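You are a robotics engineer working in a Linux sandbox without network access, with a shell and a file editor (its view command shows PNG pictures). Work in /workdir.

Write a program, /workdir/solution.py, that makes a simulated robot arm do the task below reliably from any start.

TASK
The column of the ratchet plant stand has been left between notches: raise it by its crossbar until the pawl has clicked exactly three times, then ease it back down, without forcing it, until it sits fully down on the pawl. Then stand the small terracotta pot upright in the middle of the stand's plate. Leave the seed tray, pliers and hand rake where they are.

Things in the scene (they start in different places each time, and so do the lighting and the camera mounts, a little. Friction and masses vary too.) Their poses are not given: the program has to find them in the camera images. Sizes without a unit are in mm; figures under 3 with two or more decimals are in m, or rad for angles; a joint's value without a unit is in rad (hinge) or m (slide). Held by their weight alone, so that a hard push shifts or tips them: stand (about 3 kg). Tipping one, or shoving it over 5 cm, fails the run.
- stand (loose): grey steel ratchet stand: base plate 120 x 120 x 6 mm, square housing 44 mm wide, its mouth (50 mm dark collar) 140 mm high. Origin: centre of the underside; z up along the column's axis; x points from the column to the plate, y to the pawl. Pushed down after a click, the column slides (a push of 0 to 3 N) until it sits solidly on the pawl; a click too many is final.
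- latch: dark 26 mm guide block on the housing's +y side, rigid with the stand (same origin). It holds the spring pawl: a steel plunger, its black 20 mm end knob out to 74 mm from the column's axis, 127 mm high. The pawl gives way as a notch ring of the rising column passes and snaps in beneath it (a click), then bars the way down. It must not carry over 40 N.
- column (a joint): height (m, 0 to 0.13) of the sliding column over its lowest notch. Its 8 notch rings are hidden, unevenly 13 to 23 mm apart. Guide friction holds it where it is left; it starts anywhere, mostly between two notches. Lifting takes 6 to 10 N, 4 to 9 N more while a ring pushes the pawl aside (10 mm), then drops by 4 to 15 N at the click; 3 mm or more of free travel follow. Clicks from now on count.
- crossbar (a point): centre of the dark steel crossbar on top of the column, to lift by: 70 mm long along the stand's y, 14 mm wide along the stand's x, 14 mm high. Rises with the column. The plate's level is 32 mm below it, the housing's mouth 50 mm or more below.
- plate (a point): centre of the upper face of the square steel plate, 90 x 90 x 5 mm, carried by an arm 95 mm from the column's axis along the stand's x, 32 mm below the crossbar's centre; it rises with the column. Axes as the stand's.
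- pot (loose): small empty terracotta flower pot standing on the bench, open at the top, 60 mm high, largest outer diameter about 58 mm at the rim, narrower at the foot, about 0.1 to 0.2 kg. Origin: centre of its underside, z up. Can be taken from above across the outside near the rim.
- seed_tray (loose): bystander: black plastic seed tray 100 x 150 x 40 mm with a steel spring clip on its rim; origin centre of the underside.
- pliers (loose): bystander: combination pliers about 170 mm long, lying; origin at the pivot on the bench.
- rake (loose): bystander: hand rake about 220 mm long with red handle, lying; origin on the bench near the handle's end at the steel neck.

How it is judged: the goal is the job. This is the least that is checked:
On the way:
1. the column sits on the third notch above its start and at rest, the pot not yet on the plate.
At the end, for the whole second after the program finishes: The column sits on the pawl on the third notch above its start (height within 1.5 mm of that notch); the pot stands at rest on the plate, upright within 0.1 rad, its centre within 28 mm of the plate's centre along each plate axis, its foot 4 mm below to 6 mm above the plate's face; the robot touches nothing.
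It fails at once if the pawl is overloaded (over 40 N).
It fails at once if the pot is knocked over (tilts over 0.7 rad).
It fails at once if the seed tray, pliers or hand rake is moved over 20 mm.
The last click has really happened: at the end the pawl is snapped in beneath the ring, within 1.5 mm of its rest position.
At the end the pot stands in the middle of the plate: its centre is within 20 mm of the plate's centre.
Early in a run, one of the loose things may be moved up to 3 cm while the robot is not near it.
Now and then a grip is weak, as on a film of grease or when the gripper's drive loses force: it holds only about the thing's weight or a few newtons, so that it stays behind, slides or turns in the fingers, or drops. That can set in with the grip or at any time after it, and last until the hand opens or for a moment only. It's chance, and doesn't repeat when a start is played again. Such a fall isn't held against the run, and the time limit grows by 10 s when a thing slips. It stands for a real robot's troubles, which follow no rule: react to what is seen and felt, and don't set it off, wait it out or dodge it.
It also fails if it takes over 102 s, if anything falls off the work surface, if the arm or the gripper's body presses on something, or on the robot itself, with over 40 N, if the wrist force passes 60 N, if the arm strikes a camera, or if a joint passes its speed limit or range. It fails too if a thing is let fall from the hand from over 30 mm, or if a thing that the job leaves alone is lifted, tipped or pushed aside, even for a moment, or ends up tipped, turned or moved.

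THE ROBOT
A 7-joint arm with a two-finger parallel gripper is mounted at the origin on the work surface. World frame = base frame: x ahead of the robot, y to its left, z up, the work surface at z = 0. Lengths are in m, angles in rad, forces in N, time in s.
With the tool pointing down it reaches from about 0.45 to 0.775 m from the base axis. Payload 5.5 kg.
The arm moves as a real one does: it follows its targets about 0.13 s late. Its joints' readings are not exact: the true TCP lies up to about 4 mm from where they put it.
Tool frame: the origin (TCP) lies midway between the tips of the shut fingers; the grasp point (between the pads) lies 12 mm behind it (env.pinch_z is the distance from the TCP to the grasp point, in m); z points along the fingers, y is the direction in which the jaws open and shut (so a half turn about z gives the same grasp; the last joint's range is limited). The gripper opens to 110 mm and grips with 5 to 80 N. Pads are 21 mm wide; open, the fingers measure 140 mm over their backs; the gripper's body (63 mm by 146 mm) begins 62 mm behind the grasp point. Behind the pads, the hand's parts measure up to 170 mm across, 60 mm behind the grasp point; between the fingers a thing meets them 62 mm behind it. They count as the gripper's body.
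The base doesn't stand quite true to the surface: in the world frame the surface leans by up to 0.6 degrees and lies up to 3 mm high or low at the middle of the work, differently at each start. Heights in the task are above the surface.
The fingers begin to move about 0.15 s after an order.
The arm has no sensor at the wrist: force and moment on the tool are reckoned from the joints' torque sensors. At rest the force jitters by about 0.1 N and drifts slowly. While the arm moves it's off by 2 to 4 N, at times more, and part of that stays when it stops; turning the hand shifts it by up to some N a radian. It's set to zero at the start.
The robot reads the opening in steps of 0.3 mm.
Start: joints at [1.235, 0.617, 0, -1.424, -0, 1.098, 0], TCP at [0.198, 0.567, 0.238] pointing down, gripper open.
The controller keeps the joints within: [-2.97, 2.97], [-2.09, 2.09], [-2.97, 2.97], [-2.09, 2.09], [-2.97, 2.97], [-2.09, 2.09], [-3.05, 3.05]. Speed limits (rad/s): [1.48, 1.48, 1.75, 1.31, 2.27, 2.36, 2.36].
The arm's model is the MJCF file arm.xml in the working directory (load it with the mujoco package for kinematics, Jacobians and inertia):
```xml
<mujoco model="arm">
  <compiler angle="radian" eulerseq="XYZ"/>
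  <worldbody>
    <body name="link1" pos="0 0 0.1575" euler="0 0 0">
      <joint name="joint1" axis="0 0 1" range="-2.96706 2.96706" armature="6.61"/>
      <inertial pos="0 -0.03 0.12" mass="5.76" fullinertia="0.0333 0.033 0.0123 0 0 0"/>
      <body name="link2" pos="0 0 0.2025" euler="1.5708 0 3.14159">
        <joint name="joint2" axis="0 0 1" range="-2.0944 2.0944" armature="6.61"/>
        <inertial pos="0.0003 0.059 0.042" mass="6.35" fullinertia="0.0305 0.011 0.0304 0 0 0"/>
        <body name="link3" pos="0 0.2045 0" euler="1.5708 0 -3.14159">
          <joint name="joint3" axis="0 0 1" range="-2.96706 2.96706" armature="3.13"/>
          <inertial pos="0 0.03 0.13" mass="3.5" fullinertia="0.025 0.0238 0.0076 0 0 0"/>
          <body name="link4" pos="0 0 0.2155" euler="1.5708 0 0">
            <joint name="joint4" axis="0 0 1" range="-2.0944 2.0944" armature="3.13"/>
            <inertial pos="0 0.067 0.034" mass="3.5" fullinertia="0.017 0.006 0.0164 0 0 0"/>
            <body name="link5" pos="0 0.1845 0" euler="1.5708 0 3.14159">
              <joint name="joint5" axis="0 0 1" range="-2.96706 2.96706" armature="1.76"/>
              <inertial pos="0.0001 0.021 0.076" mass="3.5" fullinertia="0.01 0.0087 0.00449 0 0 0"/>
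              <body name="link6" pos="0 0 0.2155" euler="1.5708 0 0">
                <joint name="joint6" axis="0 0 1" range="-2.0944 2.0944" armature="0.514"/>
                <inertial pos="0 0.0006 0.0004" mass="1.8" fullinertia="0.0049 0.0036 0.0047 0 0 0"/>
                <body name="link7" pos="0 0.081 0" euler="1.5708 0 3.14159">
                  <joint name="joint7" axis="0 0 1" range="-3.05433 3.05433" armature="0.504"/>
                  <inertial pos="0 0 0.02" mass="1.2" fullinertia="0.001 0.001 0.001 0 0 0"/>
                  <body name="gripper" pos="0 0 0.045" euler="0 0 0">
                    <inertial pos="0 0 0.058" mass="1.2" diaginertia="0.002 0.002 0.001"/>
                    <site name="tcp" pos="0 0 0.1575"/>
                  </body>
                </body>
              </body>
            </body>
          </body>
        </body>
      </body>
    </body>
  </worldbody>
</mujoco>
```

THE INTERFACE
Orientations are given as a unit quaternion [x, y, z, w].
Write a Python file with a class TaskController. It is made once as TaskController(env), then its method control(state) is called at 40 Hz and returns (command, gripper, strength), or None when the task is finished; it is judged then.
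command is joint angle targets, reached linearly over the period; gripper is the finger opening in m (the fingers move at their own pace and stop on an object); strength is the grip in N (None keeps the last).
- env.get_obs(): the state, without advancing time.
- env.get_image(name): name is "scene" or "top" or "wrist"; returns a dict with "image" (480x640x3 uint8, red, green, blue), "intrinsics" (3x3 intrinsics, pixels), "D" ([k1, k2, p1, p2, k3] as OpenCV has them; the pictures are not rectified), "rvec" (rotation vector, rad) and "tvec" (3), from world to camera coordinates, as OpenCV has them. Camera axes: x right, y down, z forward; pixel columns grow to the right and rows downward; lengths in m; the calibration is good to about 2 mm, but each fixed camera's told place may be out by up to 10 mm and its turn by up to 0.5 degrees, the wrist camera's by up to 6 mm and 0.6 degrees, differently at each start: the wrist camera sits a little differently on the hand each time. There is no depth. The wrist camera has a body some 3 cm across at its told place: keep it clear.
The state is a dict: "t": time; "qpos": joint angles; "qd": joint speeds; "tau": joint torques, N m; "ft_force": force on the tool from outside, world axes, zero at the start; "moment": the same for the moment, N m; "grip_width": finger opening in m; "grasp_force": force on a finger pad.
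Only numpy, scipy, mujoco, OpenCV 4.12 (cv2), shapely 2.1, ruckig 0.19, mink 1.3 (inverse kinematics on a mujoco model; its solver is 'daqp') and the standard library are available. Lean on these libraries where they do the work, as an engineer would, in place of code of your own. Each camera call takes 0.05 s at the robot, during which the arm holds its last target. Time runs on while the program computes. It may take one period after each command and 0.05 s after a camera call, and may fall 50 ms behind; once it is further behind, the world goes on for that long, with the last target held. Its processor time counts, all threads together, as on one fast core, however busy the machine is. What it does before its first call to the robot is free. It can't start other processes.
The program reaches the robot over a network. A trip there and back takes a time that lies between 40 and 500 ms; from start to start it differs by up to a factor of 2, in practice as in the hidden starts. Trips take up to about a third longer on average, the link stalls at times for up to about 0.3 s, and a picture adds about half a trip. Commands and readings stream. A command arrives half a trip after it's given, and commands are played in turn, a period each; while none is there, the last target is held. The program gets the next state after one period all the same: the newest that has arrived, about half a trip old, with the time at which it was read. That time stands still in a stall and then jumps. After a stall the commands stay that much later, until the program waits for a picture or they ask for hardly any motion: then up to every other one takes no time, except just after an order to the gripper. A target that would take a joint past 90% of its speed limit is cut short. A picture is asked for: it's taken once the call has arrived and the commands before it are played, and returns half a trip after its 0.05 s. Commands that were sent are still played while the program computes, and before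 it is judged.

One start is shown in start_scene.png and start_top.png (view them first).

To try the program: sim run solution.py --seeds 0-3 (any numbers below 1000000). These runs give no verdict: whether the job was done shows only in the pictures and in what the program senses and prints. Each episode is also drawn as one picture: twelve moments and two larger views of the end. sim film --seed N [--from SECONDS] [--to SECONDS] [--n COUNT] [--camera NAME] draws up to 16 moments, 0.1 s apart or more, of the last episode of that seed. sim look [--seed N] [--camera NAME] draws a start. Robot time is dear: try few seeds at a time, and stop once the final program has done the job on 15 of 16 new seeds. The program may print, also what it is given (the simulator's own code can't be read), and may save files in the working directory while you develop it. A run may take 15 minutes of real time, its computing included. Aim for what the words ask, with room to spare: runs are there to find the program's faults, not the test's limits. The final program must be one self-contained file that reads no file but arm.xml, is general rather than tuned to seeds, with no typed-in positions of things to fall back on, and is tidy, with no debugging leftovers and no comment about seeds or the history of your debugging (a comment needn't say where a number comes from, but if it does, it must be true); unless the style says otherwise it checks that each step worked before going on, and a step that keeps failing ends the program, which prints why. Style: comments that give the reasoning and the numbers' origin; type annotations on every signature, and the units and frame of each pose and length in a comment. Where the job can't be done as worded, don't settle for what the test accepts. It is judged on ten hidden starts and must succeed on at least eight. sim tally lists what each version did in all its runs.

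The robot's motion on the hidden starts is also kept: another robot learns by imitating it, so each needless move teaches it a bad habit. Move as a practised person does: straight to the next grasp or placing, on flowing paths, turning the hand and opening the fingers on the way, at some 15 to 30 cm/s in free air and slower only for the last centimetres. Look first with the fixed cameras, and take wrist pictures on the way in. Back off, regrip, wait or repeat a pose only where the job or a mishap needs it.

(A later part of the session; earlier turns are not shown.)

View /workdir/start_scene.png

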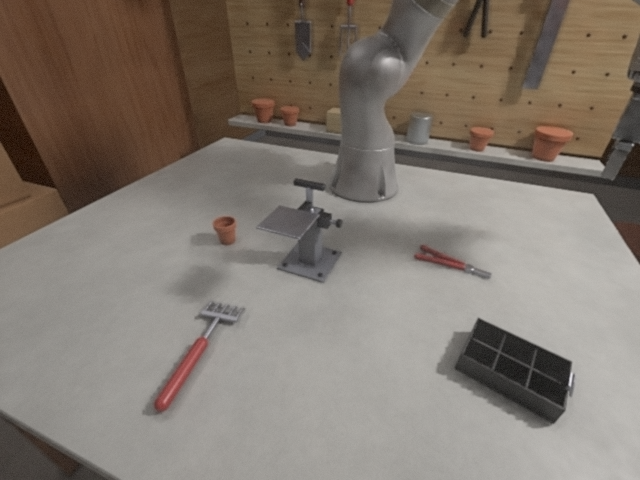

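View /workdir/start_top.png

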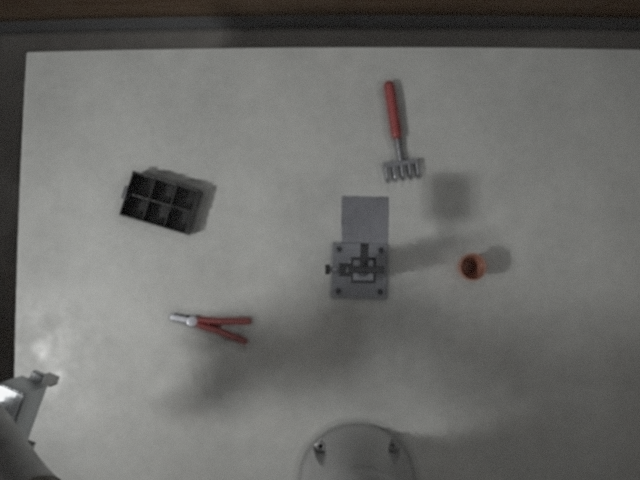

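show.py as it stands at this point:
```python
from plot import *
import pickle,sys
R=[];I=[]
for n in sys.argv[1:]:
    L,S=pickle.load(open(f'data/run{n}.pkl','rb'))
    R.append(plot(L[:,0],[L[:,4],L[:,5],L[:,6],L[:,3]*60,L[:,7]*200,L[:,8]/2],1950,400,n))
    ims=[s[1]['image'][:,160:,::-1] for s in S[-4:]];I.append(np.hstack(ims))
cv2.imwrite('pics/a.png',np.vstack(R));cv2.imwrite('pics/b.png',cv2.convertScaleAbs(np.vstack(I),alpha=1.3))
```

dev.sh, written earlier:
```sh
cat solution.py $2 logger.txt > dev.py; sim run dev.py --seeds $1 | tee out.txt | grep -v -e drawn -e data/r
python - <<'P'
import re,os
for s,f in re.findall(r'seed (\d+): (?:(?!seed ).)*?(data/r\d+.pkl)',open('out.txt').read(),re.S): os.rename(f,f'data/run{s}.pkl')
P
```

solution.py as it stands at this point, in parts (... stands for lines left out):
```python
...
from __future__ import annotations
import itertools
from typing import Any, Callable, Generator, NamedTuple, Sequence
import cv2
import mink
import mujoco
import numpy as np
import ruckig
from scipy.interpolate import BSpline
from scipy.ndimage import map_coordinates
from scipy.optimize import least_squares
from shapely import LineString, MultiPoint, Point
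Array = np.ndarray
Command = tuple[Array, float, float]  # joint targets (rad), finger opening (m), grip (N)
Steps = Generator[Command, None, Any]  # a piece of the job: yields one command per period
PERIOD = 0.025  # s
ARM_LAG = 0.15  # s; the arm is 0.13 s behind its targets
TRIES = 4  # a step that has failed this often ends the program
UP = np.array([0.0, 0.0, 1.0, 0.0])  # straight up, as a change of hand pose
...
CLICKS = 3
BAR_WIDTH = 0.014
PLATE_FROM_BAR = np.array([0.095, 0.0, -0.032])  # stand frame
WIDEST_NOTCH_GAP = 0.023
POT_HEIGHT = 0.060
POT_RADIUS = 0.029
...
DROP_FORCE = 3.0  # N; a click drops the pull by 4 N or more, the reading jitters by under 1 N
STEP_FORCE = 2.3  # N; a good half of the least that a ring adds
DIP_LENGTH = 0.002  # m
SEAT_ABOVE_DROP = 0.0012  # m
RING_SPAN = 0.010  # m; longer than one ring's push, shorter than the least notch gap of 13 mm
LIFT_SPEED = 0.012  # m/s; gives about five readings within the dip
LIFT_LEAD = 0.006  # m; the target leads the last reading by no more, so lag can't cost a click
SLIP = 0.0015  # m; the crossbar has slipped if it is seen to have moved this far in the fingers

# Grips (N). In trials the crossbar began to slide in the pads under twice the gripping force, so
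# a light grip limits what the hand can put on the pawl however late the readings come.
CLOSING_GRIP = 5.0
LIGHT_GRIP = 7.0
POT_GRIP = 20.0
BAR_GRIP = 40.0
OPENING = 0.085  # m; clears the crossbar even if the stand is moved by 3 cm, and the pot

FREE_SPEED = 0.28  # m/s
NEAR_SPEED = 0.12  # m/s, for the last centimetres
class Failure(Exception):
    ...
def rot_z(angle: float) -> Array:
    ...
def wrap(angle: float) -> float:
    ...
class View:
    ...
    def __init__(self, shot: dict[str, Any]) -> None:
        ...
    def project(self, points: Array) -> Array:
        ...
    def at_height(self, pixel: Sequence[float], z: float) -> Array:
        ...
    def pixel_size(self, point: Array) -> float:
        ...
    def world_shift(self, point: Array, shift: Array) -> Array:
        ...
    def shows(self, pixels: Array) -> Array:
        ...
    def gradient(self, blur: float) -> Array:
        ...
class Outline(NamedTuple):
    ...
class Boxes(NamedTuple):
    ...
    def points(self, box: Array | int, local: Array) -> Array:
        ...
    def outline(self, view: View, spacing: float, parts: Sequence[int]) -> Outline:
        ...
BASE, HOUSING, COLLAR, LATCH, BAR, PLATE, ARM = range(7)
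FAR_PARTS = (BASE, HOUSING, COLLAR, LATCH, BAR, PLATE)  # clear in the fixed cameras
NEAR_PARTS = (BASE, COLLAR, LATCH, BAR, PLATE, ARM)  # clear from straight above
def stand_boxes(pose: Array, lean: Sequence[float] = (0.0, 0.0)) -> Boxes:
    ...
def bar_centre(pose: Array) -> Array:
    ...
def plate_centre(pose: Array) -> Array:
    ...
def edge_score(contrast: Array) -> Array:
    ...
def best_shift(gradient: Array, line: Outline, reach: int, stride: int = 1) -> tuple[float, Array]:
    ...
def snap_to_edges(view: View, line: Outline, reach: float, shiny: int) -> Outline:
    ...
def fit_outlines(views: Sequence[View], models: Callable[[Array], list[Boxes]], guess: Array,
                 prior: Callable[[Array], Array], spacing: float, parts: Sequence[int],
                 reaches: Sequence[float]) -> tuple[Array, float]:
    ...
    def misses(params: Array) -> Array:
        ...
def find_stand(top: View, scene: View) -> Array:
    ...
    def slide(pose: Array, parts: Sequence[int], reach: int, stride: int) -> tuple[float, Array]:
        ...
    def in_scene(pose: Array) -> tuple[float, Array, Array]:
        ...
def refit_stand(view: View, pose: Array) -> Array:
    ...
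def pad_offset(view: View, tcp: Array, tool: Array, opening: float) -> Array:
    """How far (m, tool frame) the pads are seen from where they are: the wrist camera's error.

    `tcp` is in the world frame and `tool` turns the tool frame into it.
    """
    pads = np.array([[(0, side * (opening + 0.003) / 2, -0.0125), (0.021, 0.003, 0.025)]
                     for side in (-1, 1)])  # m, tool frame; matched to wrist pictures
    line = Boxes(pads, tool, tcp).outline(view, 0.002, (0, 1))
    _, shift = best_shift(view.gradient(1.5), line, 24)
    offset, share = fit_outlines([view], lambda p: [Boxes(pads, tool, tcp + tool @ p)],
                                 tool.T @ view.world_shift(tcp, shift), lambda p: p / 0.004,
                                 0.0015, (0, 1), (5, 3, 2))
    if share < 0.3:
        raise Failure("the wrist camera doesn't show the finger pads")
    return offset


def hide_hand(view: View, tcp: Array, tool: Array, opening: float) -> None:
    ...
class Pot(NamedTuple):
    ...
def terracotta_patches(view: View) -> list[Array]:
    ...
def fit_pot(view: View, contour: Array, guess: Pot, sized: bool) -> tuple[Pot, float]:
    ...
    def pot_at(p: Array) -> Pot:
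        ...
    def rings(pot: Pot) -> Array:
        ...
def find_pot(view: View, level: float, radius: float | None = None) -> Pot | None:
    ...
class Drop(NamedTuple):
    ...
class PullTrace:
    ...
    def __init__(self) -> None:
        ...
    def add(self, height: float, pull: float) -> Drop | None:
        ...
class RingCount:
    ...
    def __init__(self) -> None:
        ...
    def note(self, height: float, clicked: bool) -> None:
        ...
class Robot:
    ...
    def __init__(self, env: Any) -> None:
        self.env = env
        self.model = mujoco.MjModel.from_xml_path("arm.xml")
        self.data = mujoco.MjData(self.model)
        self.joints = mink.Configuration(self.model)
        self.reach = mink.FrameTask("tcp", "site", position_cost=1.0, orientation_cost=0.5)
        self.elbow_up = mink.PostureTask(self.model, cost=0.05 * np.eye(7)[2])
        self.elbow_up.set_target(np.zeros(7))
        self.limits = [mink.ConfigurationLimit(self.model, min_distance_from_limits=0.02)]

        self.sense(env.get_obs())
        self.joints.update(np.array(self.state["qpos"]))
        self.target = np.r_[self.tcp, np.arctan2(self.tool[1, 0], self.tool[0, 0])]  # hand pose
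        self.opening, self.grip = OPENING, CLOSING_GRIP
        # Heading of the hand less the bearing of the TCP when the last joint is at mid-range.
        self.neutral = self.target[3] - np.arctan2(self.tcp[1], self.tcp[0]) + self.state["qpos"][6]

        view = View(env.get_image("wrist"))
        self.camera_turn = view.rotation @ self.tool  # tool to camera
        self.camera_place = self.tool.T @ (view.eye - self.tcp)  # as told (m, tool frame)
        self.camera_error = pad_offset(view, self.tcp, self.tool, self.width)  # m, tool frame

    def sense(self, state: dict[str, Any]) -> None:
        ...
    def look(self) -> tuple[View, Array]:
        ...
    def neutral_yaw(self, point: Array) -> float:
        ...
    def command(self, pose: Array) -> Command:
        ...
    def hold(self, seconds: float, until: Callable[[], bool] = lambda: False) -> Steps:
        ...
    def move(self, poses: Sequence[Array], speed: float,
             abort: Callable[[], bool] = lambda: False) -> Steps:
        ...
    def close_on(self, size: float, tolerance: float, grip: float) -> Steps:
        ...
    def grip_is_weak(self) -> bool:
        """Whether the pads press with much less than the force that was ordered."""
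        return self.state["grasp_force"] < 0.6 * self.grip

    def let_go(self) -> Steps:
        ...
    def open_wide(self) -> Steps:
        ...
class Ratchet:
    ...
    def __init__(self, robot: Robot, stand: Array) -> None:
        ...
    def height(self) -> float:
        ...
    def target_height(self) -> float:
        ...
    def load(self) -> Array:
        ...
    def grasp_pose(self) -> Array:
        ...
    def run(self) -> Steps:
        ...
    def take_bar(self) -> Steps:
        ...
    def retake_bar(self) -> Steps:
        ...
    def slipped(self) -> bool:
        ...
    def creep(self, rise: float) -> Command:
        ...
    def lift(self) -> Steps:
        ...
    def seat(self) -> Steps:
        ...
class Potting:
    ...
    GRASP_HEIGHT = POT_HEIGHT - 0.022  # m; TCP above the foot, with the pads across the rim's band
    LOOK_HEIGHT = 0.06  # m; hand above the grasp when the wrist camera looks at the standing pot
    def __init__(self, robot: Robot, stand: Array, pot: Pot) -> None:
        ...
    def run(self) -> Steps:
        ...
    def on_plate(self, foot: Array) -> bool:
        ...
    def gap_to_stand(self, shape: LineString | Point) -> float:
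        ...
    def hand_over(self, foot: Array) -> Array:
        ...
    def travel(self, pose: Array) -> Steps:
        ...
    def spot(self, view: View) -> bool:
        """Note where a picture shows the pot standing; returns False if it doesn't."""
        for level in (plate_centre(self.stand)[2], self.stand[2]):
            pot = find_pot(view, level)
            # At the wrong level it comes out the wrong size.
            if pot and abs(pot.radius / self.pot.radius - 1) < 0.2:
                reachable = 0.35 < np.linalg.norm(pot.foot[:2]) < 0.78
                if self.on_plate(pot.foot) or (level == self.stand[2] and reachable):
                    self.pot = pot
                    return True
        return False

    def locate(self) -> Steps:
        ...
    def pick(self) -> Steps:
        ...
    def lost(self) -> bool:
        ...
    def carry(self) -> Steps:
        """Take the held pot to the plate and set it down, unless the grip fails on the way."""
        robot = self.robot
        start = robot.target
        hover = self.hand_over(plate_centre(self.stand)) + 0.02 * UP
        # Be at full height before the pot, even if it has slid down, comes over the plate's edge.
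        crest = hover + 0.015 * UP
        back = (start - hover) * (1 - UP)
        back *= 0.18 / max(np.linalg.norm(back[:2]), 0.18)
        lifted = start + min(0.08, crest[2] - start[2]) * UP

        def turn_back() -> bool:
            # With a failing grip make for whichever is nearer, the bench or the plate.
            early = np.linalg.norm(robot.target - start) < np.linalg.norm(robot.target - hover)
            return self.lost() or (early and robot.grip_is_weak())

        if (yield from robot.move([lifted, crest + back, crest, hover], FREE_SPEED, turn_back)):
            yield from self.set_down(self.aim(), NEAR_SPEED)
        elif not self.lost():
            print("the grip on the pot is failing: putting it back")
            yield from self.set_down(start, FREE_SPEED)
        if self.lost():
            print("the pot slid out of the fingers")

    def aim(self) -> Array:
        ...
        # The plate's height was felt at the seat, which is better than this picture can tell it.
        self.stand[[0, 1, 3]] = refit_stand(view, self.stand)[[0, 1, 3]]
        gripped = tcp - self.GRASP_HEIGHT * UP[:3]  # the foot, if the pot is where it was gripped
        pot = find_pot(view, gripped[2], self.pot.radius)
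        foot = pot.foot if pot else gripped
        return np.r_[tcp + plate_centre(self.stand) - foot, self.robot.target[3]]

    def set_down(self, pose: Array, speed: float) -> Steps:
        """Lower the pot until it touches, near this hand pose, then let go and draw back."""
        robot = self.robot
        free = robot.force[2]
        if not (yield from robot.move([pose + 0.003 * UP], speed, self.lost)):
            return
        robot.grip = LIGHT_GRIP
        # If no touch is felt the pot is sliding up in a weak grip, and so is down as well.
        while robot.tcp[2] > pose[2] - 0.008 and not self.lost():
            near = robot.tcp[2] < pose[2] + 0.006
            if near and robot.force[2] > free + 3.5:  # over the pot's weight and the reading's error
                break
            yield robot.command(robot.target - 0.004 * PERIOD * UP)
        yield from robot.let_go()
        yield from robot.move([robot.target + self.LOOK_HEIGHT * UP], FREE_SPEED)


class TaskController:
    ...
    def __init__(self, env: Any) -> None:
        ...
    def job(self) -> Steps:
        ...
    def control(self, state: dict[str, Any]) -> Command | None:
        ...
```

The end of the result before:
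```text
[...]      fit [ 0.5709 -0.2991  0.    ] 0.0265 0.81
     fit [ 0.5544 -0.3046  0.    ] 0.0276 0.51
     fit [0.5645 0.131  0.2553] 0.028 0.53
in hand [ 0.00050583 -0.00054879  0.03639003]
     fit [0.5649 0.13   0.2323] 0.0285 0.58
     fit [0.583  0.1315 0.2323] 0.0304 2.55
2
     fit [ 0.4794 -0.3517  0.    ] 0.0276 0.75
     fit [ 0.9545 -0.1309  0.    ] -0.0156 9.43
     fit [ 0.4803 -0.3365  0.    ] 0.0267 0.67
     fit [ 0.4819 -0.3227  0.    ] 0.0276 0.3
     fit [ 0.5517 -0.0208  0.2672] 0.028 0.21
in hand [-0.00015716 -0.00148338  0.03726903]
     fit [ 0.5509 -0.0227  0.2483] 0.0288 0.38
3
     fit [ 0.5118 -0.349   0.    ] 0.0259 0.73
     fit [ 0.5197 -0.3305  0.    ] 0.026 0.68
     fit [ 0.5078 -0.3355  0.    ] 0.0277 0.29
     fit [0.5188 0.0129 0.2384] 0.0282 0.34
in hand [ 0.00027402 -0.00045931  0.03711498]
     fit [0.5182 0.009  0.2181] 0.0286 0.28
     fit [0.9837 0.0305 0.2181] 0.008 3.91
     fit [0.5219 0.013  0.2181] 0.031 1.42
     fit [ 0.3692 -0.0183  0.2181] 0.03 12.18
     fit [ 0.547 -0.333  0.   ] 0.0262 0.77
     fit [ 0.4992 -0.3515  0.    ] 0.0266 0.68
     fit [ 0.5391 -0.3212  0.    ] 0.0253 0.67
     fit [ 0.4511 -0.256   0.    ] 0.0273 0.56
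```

```bash
cd /workdir; python - <<'E'
s=open('solution.py').read()
a='''            pot = find_pot(view, level)
            # At the wrong level it comes out the wrong size.
            if pot and abs(pot.radius / self.pot.radius - 1) < 0.2:
'''
assert a in s
s=s.replace(a,'''            pot = find_pot(view, level)  # at the wrong level it comes out the wrong size
            if pot:
''').replace("pose + 0.003 * UP","pose + 0.0035 * UP")
open('solution.py','w').write(s)
E
sed -i 's/^import pickle as _pk/import pickle as _pk;np.set_printoptions(suppress=True)/' logger.txt
cat >> logger.txt <<'E'
_fo=fit_outlines
def fit_outlines(*a):
    r=_fo(*a);print('  [%.2f]'%r[1],end='');return r
E
bash dev.sh 4-9; python show.py 4 5 6 7 8 9
```

View /workdir/pics/a.png

```text
seed 4: ran (23.93 s, 0.36 s of it while the program computed)
  peaks (forces smoothed over 0.04 s; joint_speed as a share of its limit): {'wrist_N': 14.13, 'joint_speed': 0.4}
  printed:
      [0.76]  [0.78]  pot (array([ 0.5469, -0.333 ,  0.    ]), 0.0261)
      [0.79]  stand [ 0.5253  0.046  -0.0013  5.9244  0.237 ] plate [0.6142 0.0127 0.2037]
      [0.73]  stand [ 0.516   0.0621 -0.0016  5.9251  0.2376] plate [0.605  0.0288 0.204 ]
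    click 1 with the crossbar at 253.5 mm
    click 2 with the crossbar at 266.4 mm
    click 3 with the crossbar at 280.2 mm
    the column sits on the pawl, crossbar at 281.7 mm
      pot None
      pot (array([ 0.552 , -0.3368, -0.0016]), 0.0286)
      [0.67]  stand [0.5152 0.0607 0.0006 5.9256 0.2813] plate [0.6042 0.0274 0.2499]
      pot (array([0.6045, 0.0285, 0.273 ]), 0.0279)
      pot (array([0.6038, 0.0275, 0.2497]), 0.0284)
    the pot stands 0 mm from the middle of the plate
    done
seed 5: ran (23.48 s, 0.38 s of it while the program computed)
  peaks (forces smoothed over 0.04 s; joint_speed as a share of its limit): {'wrist_N': 19.3, 'joint_speed': 0.39}
  printed:
      [0.84]  [0.79]  pot (array([ 0.4991, -0.3516,  0.    ]), 0.0266)
      [0.68]  stand [ 0.5308  0.0748 -0.0049  6.0994  0.1982] plate [0.6242 0.0575 0.1613]
      [0.74]  stand [ 0.5314  0.0746 -0.0044  6.098   0.1977] plate [0.6248 0.0571 0.1613]
    click 1 with the crossbar at 207.2 mm
    click 2 with the crossbar at 228.1 mm
    click 3 with the crossbar at 250.9 mm
    the column sits on the pawl, crossbar at 252.5 mm
      pot None
      pot (array([ 0.5006, -0.3518, -0.0044]), 0.0283)
      [0.74]  stand [ 0.5308  0.0735 -0.0038  6.1018  0.2562] plate [0.6243 0.0564 0.2204]
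      pot (array([0.624 , 0.0572, 0.2447]), 0.0279)
      pot (array([0.6241, 0.0546, 0.2205]), 0.0289)
    the pot stands 2 mm from the middle of the plate
    done
seed 6: ran (24.03 s, 0.33 s of it while the program computed)
  peaks (forces smoothed over 0.04 s; joint_speed as a share of its limit): {'wrist_N': 15.31, 'joint_speed': 0.42}
  printed:
      [0.77]  [0.79]  pot (array([ 0.5391, -0.3209,  0.    ]), 0.0252)
      [0.77]  stand [ 0.4896  0.0199 -0.0018  6.1855  0.2639] plate [0.5841 0.0106 0.2301]
      [0.73]  stand [ 0.4721  0.0108 -0.0013  6.1838  0.2641] plate [0.5666 0.0013 0.2309]
    click 1 with the crossbar at 267.2 mm
    click 2 with the crossbar at 281.1 mm
    click 3 with the crossbar at 294.1 mm
    the column sits on the pawl, crossbar at 295.6 mm
      pot None
      pot (array([ 0.5353, -0.3161, -0.0013]), 0.0287)
      [0.64]  stand [0.4712 0.0096 0.0032 6.1827 0.2926] plate [0.5658 0.0001 0.2637]
      pot (array([0.5661, 0.0001, 0.2843]), 0.0286)
      pot (array([0.5652, 0.0007, 0.2636]), 0.0286)
    the pot stands 1 mm from the middle of the plate
    done
seed 7: ran (22.74 s, 0.33 s of it while the program computed)
  peaks (forces smoothed over 0.04 s; joint_speed as a share of its limit): {'wrist_N': 13.58, 'joint_speed': 0.4}
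  printed:
      [0.86]  [0.80]  pot (array([ 0.4512, -0.2561,  0.    ]), 0.0273)
      [0.82]  stand [ 0.4945  0.1011 -0.0025  6.0556  0.2152] plate [0.587  0.0797 0.1807]
      [0.79]  stand [ 0.4946  0.1016 -0.0024  6.0547  0.2154] plate [0.5871 0.0801 0.1811]
    click 1 with the crossbar at 229.8 mm
    click 2 with the crossbar at 252.8 mm
    click 3 with the crossbar at 265.9 mm
    the column sits on the pawl, crossbar at 267.2 mm
      pot None
      pot (array([ 0.4702, -0.2439, -0.0024]), 0.0285)
      [0.60]  stand [ 0.4934  0.0995 -0.0009  6.0586  0.2681] plate [0.586  0.0783 0.2352]
      pot (array([0.5863, 0.08  , 0.2577]), 0.0279)
      pot (array([0.5857, 0.0767, 0.2352]), 0.0291)
    the pot stands 2 mm from the middle of the plate
    done
seed 8: ran (23.58 s, 0.35 s of it while the program computed)
  peaks (forces smoothed over 0.04 s; joint_speed as a share of its limit): {'wrist_N': 13.37, 'joint_speed': 0.39}
  printed:
      [0.73]  [0.80]  pot (array([ 0.5054, -0.3196,  0.    ]), 0.0265)
      [0.71]  stand [ 0.4867  0.1221 -0.0049  0.2705  0.258 ] plate [0.5782 0.1475 0.2211]
      [0.76]  stand [ 0.4868  0.1228 -0.0049  0.2663  0.258 ] plate [0.5784 0.1478 0.2211]
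    click 1 with the crossbar at 264.4 mm
    click 2 with the crossbar at 278.4 mm
    click 3 with the crossbar at 291.3 mm
    the column sits on the pawl, crossbar at 292.6 mm
      pot None
      pot (array([ 0.5051, -0.3107, -0.0049]), 0.029)
      [0.70]  stand [ 0.4872  0.1217 -0.004   0.2602  0.2963] plate [0.579  0.1462 0.2603]
      pot (array([0.578 , 0.1468, 0.2839]), 0.0286)
      pot (array([0.5792, 0.1461, 0.2606]), 0.0285)
    the pot stands 0 mm from the middle of the plate
    done
seed 9: ran (25.67 s, 0.35 s of it while the program computed)
  peaks (forces smoothed over 0.04 s; joint_speed as a share of its limit): {'wrist_N': 14.72, 'joint_speed': 0.4}
  printed:
      [0.84]  [0.73]  pot (array([ 0.5689, -0.2357,  0.    ]), 0.0264)
      [0.77]  stand [ 0.5056  0.0327 -0.0049  0.2617  0.2457] plate [0.5974 0.0573 0.2089]
      [0.61]  stand [ 0.506   0.0322 -0.0053  0.2587  0.2447] plate [0.5978 0.0565 0.2075]
    click 1 with the crossbar at 248.8 mm
    click 2 with the crossbar at 262.1 mm
    click 3 with the crossbar at 276.0 mm
    the column sits on the pawl, crossbar at 277.2 mm
      pot None
      pot (array([ 0.5598, -0.2402, -0.0053]), 0.0287)
    the fingers have no firm hold of the pot
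      [0.70]  stand [ 0.5061  0.032  -0.0039  0.2658  0.2831] plate [0.5977 0.057  0.2471]
      pot (array([0.597 , 0.0566, 0.2688]), 0.0279)
      pot (array([0.5981, 0.0571, 0.2452]), 0.0286)
    the pot stands 0 mm from the middle of the plate
    done
6 run
```

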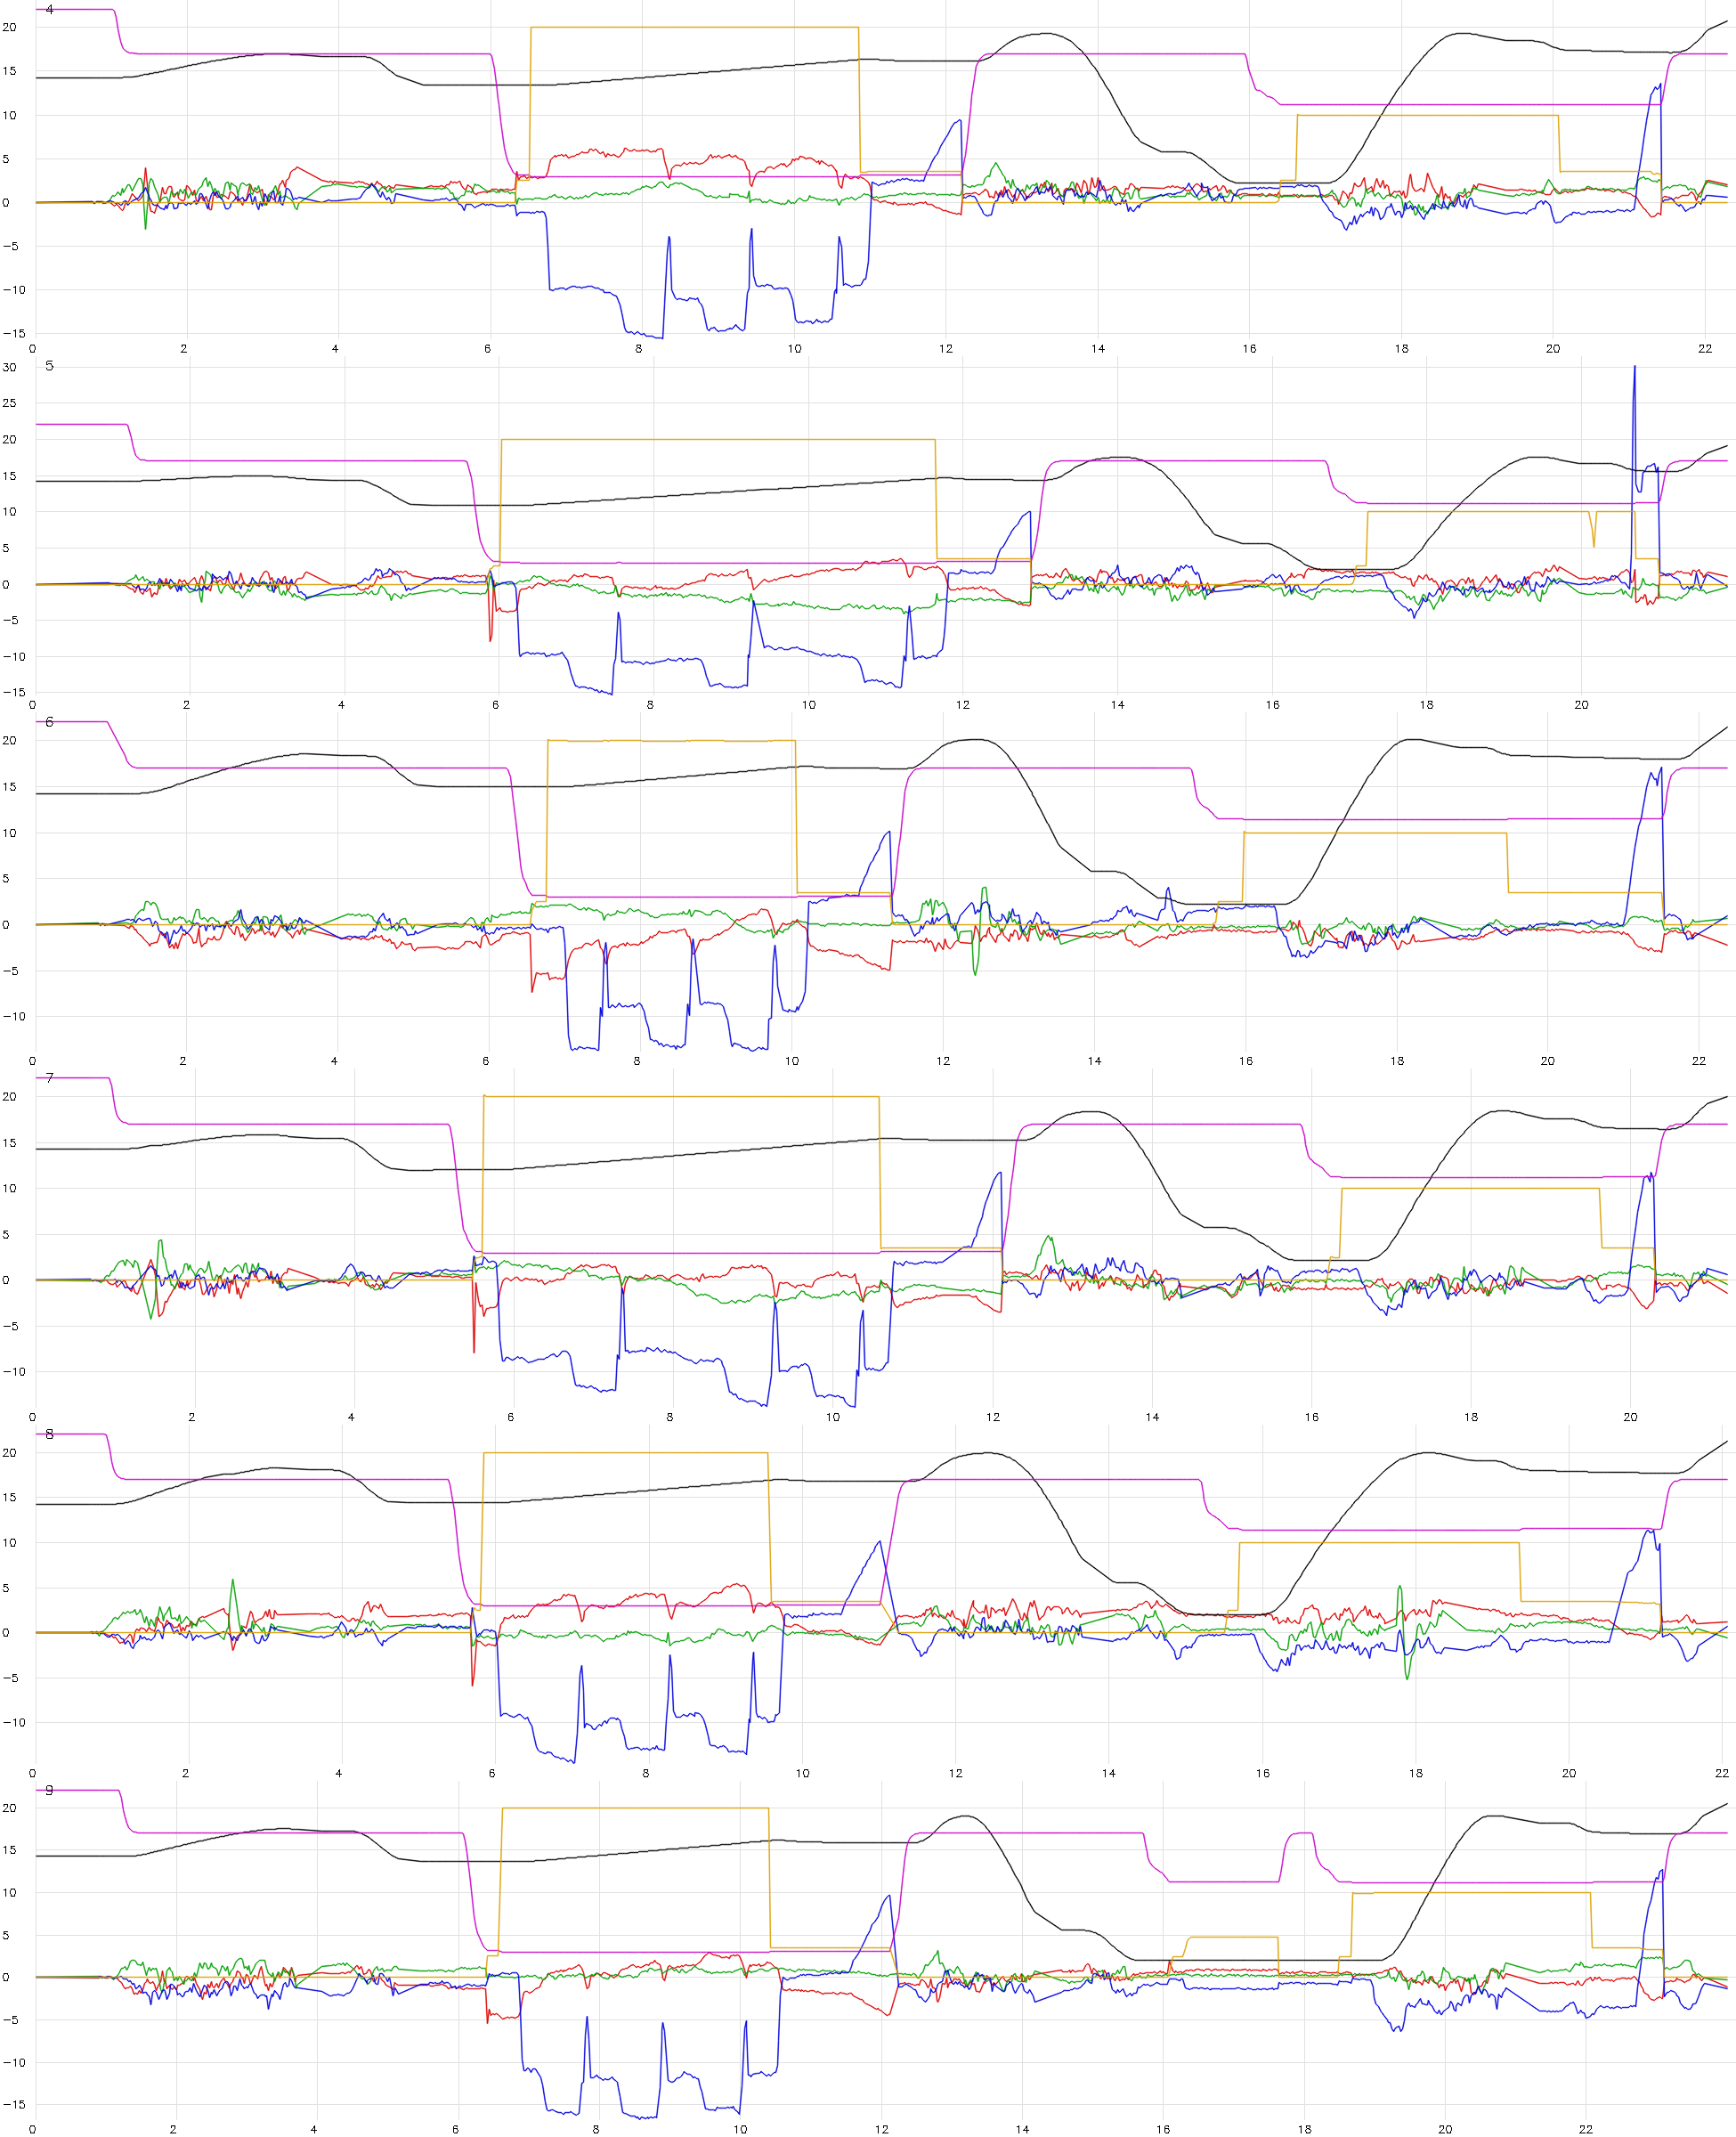

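```bash
cd /workdir; cat > ed.py <<'E'
s=open('solution.py').read()
def rep(a,b):
    global s
    assert s.count(a)==1,(a,s.count(a)); s=s.replace(a,b); open('solution.py','w').write(s)
def between(a,b,new):
    global s
    i=s.index(a);j=s.index(b,i);s=s[:i]+new+s[j:]; open('solution.py','w').write(s)
E
python - <<'E'
from ed import *
rep('''        free = robot.force[2]
        if not (yield from robot.move([pose + 0.0035 * UP], speed, self.lost)):
            return
        robot.grip = LIGHT_GRIP
''','''        free = robot.force[2]
        robot.grip = LEAST_GRIP  # so that an early touch slides the pot instead of loading the pawl
        if not (yield from robot.move([pose + 0.0035 * UP], NEAR_SPEED / 2, self.lost)):
            return
''')
rep("def set_down(self, pose: Array, speed: float)","def set_down(self, pose: Array)")
rep("self.set_down(self.aim(), NEAR_SPEED)","self.set_down(self.aim())")
rep('''            yield from self.set_down(start, FREE_SPEED)
''','''            if robot.target[2] > start[2] + 0.02:
                yield from robot.move([start + 0.02 * UP], FREE_SPEED, self.lost)
            yield from self.set_down(start)
''')
rep("< 0.6 * self.grip","< 0.8 * self.grip")
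rep("press with much less","press with clearly less")
rep('''finger pads")
    return offset
''','''finger pads")
    return offset - [0.0, 0.0007, 0.0]  # in trials a gripped crossbar was seen about this far off centre
''')
E
sed -i 's/CLOSING_GRIP/LEAST_GRIP/g' solution.py
cat > mc.py <<'E'
import solution as S, numpy as np, sys, io, contextlib, collections
from solution import *
class World:
    def __init__(s,seed):
        r=s.r=np.random.default_rng(seed);g=r.uniform(13,23,8)*1e-3;g[r.random(8)<.3]=.013
        s.cl=.22+np.cumsum(g);s.c=s.c0=r.uniform(s.cl[0]+.0012,s.cl[1]-.0004);s.base=r.uniform(6,10);s.ex=r.uniform(3.8,6);s.dn=r.uniform(0,3);s.k=0
        s.z=s.c;s.F=0;s.rel=0;s.t=0;s.d=int(r.choice([2,3,3,4,10]));s.cq=collections.deque();s.sq=collections.deque();s.cmd=(s.z,40);s.bias=0;s.stall=0;s.peak=0
        s.weak=None
        if r.random()<.8: s.weak=(max(0,r.uniform(-1,6)),r.choice([r.uniform(.04,.5),99]),r.uniform(1,7))
        s.desc=(s.weak,round(s.base,1),s.d,((s.cl[1:5]-s.c0)*1e3).round(1),round(s.c0,4));s.reset()
    def reset(s):
        s.cq=collections.deque([(s.z,40)]*s.d);s.sq=collections.deque([(s.z,0,.0149,40)]*s.d);s.obs=s.sq[0];s.cmd=(s.z,40);s.F=0;s.bias=0
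    def need(s):
        for c in s.cl:
            x=s.c-c
            if -.007<x<0: return s.base+s.ex*min(1,(x+.007)/.0012)
            if 0<=x<.0005: return s.base
            if .0005<=x<.0012: return s.base-7
        return s.base
    def step(s,cmd):
        if cmd: s.cq.append(cmd)
        if s.stall<=0 and s.r.random()<.005: s.stall=s.r.integers(3,13)
        s.stall-=1
        if s.stall<=0 and s.cq:
            s.cmd=s.cq.popleft()
            if len(s.cq)>s.d and s.r.random()<.3: s.cmd=s.cq.popleft()
        for _ in range(5):
            s.t+=.005;dz=(s.cmd[0]-s.z)*.005/.13;s.z+=dz;s.F+=dz*25e3
            hold=2*s.cmd[1]
            if s.weak and s.weak[0]<s.t<s.weak[0]+s.weak[1]: hold=s.weak[2]*s.cmd[1]/40
            if s.rel>.019: hold=0
            up=s.need()
            if s.F>min(up,hold):
                e=(s.F-min(up,hold))/25e3;s.F=min(up,hold)
                if up<hold: s.c+=e
                else: s.rel+=e
            dn=s.dn if s.c>s.cl[s.k]+.0014 else 1e3
            if -s.F>min(dn,hold):
                e=(-s.F-min(dn,hold))/25e3;s.F=-min(dn,hold)
                if dn<hold: s.c-=e
                else: s.rel-=e
            if s.c>s.cl[s.k+1]+.0005: s.k+=1
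        s.peak=max(s.peak,-s.F);s.bias+=-s.bias*.01+s.r.normal()*.11
        s.sq.append((s.z,-s.F+s.bias+s.r.normal()*.12,.0149 if s.rel<.019 else 0,40));o=s.sq.popleft()
        if s.stall<=0: s.obs=o
class Rb:
    class env: pinch_z=0.
    def __init__(s,w): s.w=w;s.target=np.r_[0,0,w.z,0];s.grip=40
    tcp=property(lambda s:np.r_[0,0,s.w.obs[0]]);force=property(lambda s:np.r_[0,0,s.w.obs[1]]);width=property(lambda s:s.w.obs[2])
    def command(s,p): s.target=p;return (p[2],s.grip)
    def move(s,*a): return iter(())
    let_go=open_wide=move
    def look(s): return None,None
    def grip_is_weak(s): return False
class Ra(Ratchet):
    looks=0;takes=0
    def grasp_pose(s): return np.zeros(4)
    def take_bar(s):
        w=s.robot.w
        if s.takes: w.weak=None
        s.takes+=1;w.z=w.c+w.r.normal()*.0003;w.rel=0;w.reset();s.robot.target=np.r_[0,0,w.z,0];s.trace=PullTrace();s.bar_over_tcp=0;return iter(())
    def slipped(s):
        w=s.robot.w;s.looks+=1
        while w.cq: w.step(None)
        w.step(None);w.step(None);c=w.c+w.r.normal()*.0003;z=w.z
        for _ in range(w.d): w.step(None)
        w.cq.extend([w.cmd]*w.d);s.stand=np.r_[0,0,0,0,c];return abs(c-z-s.bar_over_tcp)>SLIP
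S.refit_stand=lambda v,p:p
def one(seed):
    w=World(seed);ra=Ra(Rb(w),np.r_[0,0,0,0,w.c]);msg=''
    try:
        for c in ra.run():
            w.step(c)
            if w.t>60: msg='timeout';break
    except Failure as f: msg=str(f)
    return w.k==3 and abs(w.c-w.cl[3]-.0014)<.001 and not msg,w,ra,msg
if len(sys.argv)>1:
    a=PullTrace.add
    def add(s,*x):
        r=a(s,*x)
        if r: print('  ',[round(float(v),4) for v in r])
        return r
    PullTrace.add=add
    for n in sys.argv[1:]: print(one(int(n))[1].desc,'\n')
else:
    bad=0;L=[];pk=0
    for i in range(1500):
        with contextlib.redirect_stdout(io.StringIO()): ok,w,ra,msg=one(i)
        pk=max(pk,w.peak)
        if w.desc[0] is None: L.append(ra.looks)
        if not ok: bad+=1;print(i,w.k,msg,None if w.desc[0] is None else np.round(w.desc[0],2),w.desc[1:])
    print(bad,np.mean(L),pk)
E
time python mc.py
```

```text
209 4  [0.53 0.36 5.61] (6.4, 3, array([ 4.3, 24.2, 37.3, 50.3]), 0.2475)
272 2 the column would not come to sit on its third notch [3.19 0.18 1.54] (8.1, 2, array([ 5.8, 25.3, 45.2, 60.6]), 0.2481)
433 2 the column would not come to sit on its third notch [ 3.26 99.    4.36] (8.4, 2, array([13.3, 26.3, 47.3, 60.3]), 0.2424)
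468 2  [0.19 0.04 5.05] (9.2, 2, array([12.6, 25.6, 39.2, 52.2]), 0.2504)
477 4  [0.46 0.43 2.93] (9.5, 4, array([ 1.7, 14.7, 27.7, 50.3]), 0.251)
573 4  [3.3  0.11 3.74] (9.5, 10, array([ 7.6, 20.6, 34.1, 47.1]), 0.2496)
622 4  [ 0.57 99.    2.61] (9.4, 3, array([ 3. , 18.4, 31.4, 48.3]), 0.243)
762 4  [ 0.49 99.    1.07] (7.3, 3, array([ 2.8, 18. , 31. , 46.8]), 0.2454)
766 4  [3.11 0.27 1.09] (8.3, 10, array([16. , 29. , 51.4, 67. ]), 0.2375)
781 4  [0.57 0.24 5.32] (9.2, 4, array([ 4.9, 19.6, 33.1, 50.9]), 0.2479)
829 4  [ 0.82 99.    3.83] (9.8, 10, array([ 3.9, 22.1, 36.8, 58.4]), 0.2487)
940 4  [0.2  0.18 3.84] (7.6, 2, array([ 1.1, 21.4, 39. , 52. ]), 0.2498)
995 2 the column would not come to sit on its third notch [2.61 0.35 2.62] (8.1, 3, array([ 1. , 18. , 40.2, 53.2]), 0.2517)
1042 4  [ 0.36 99.    1.6 ] (8.2, 2, array([ 0.6, 13.6, 34.1, 49. ]), 0.2454)
1087 4  [0.3  0.08 4.78] (7.8, 4, array([ 2.3, 19.5, 33. , 46. ]), 0.2493)
1132 4  [0.35 0.13 1.64] (6.2, 4, array([ 2.6, 15.6, 28.6, 41.6]), 0.2441)
1159 4  [ 0.75 99.    1.14] (6.9, 2, array([ 6.2, 25.4, 44.9, 62.9]), 0.2485)
1233 4  [3.96 0.12 1.01] (9.9, 10, array([ 5.5, 19.8, 32.8, 55.3]), 0.2522)
1245 2 the column would not come to sit on its third notch [ 3.82 99.    2.4 ] (7.1, 3, array([11.7, 32.1, 54.6, 67.6]), 0.2343)
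1466 2  [2.37 0.18 1.55] (6.0, 3, array([15.4, 37.5, 56.7, 79.4]), 0.2381)
20 0.09688581314878893 14.0

real	0m36.516s
user	0m36.984s
sys	0m0.116s
```

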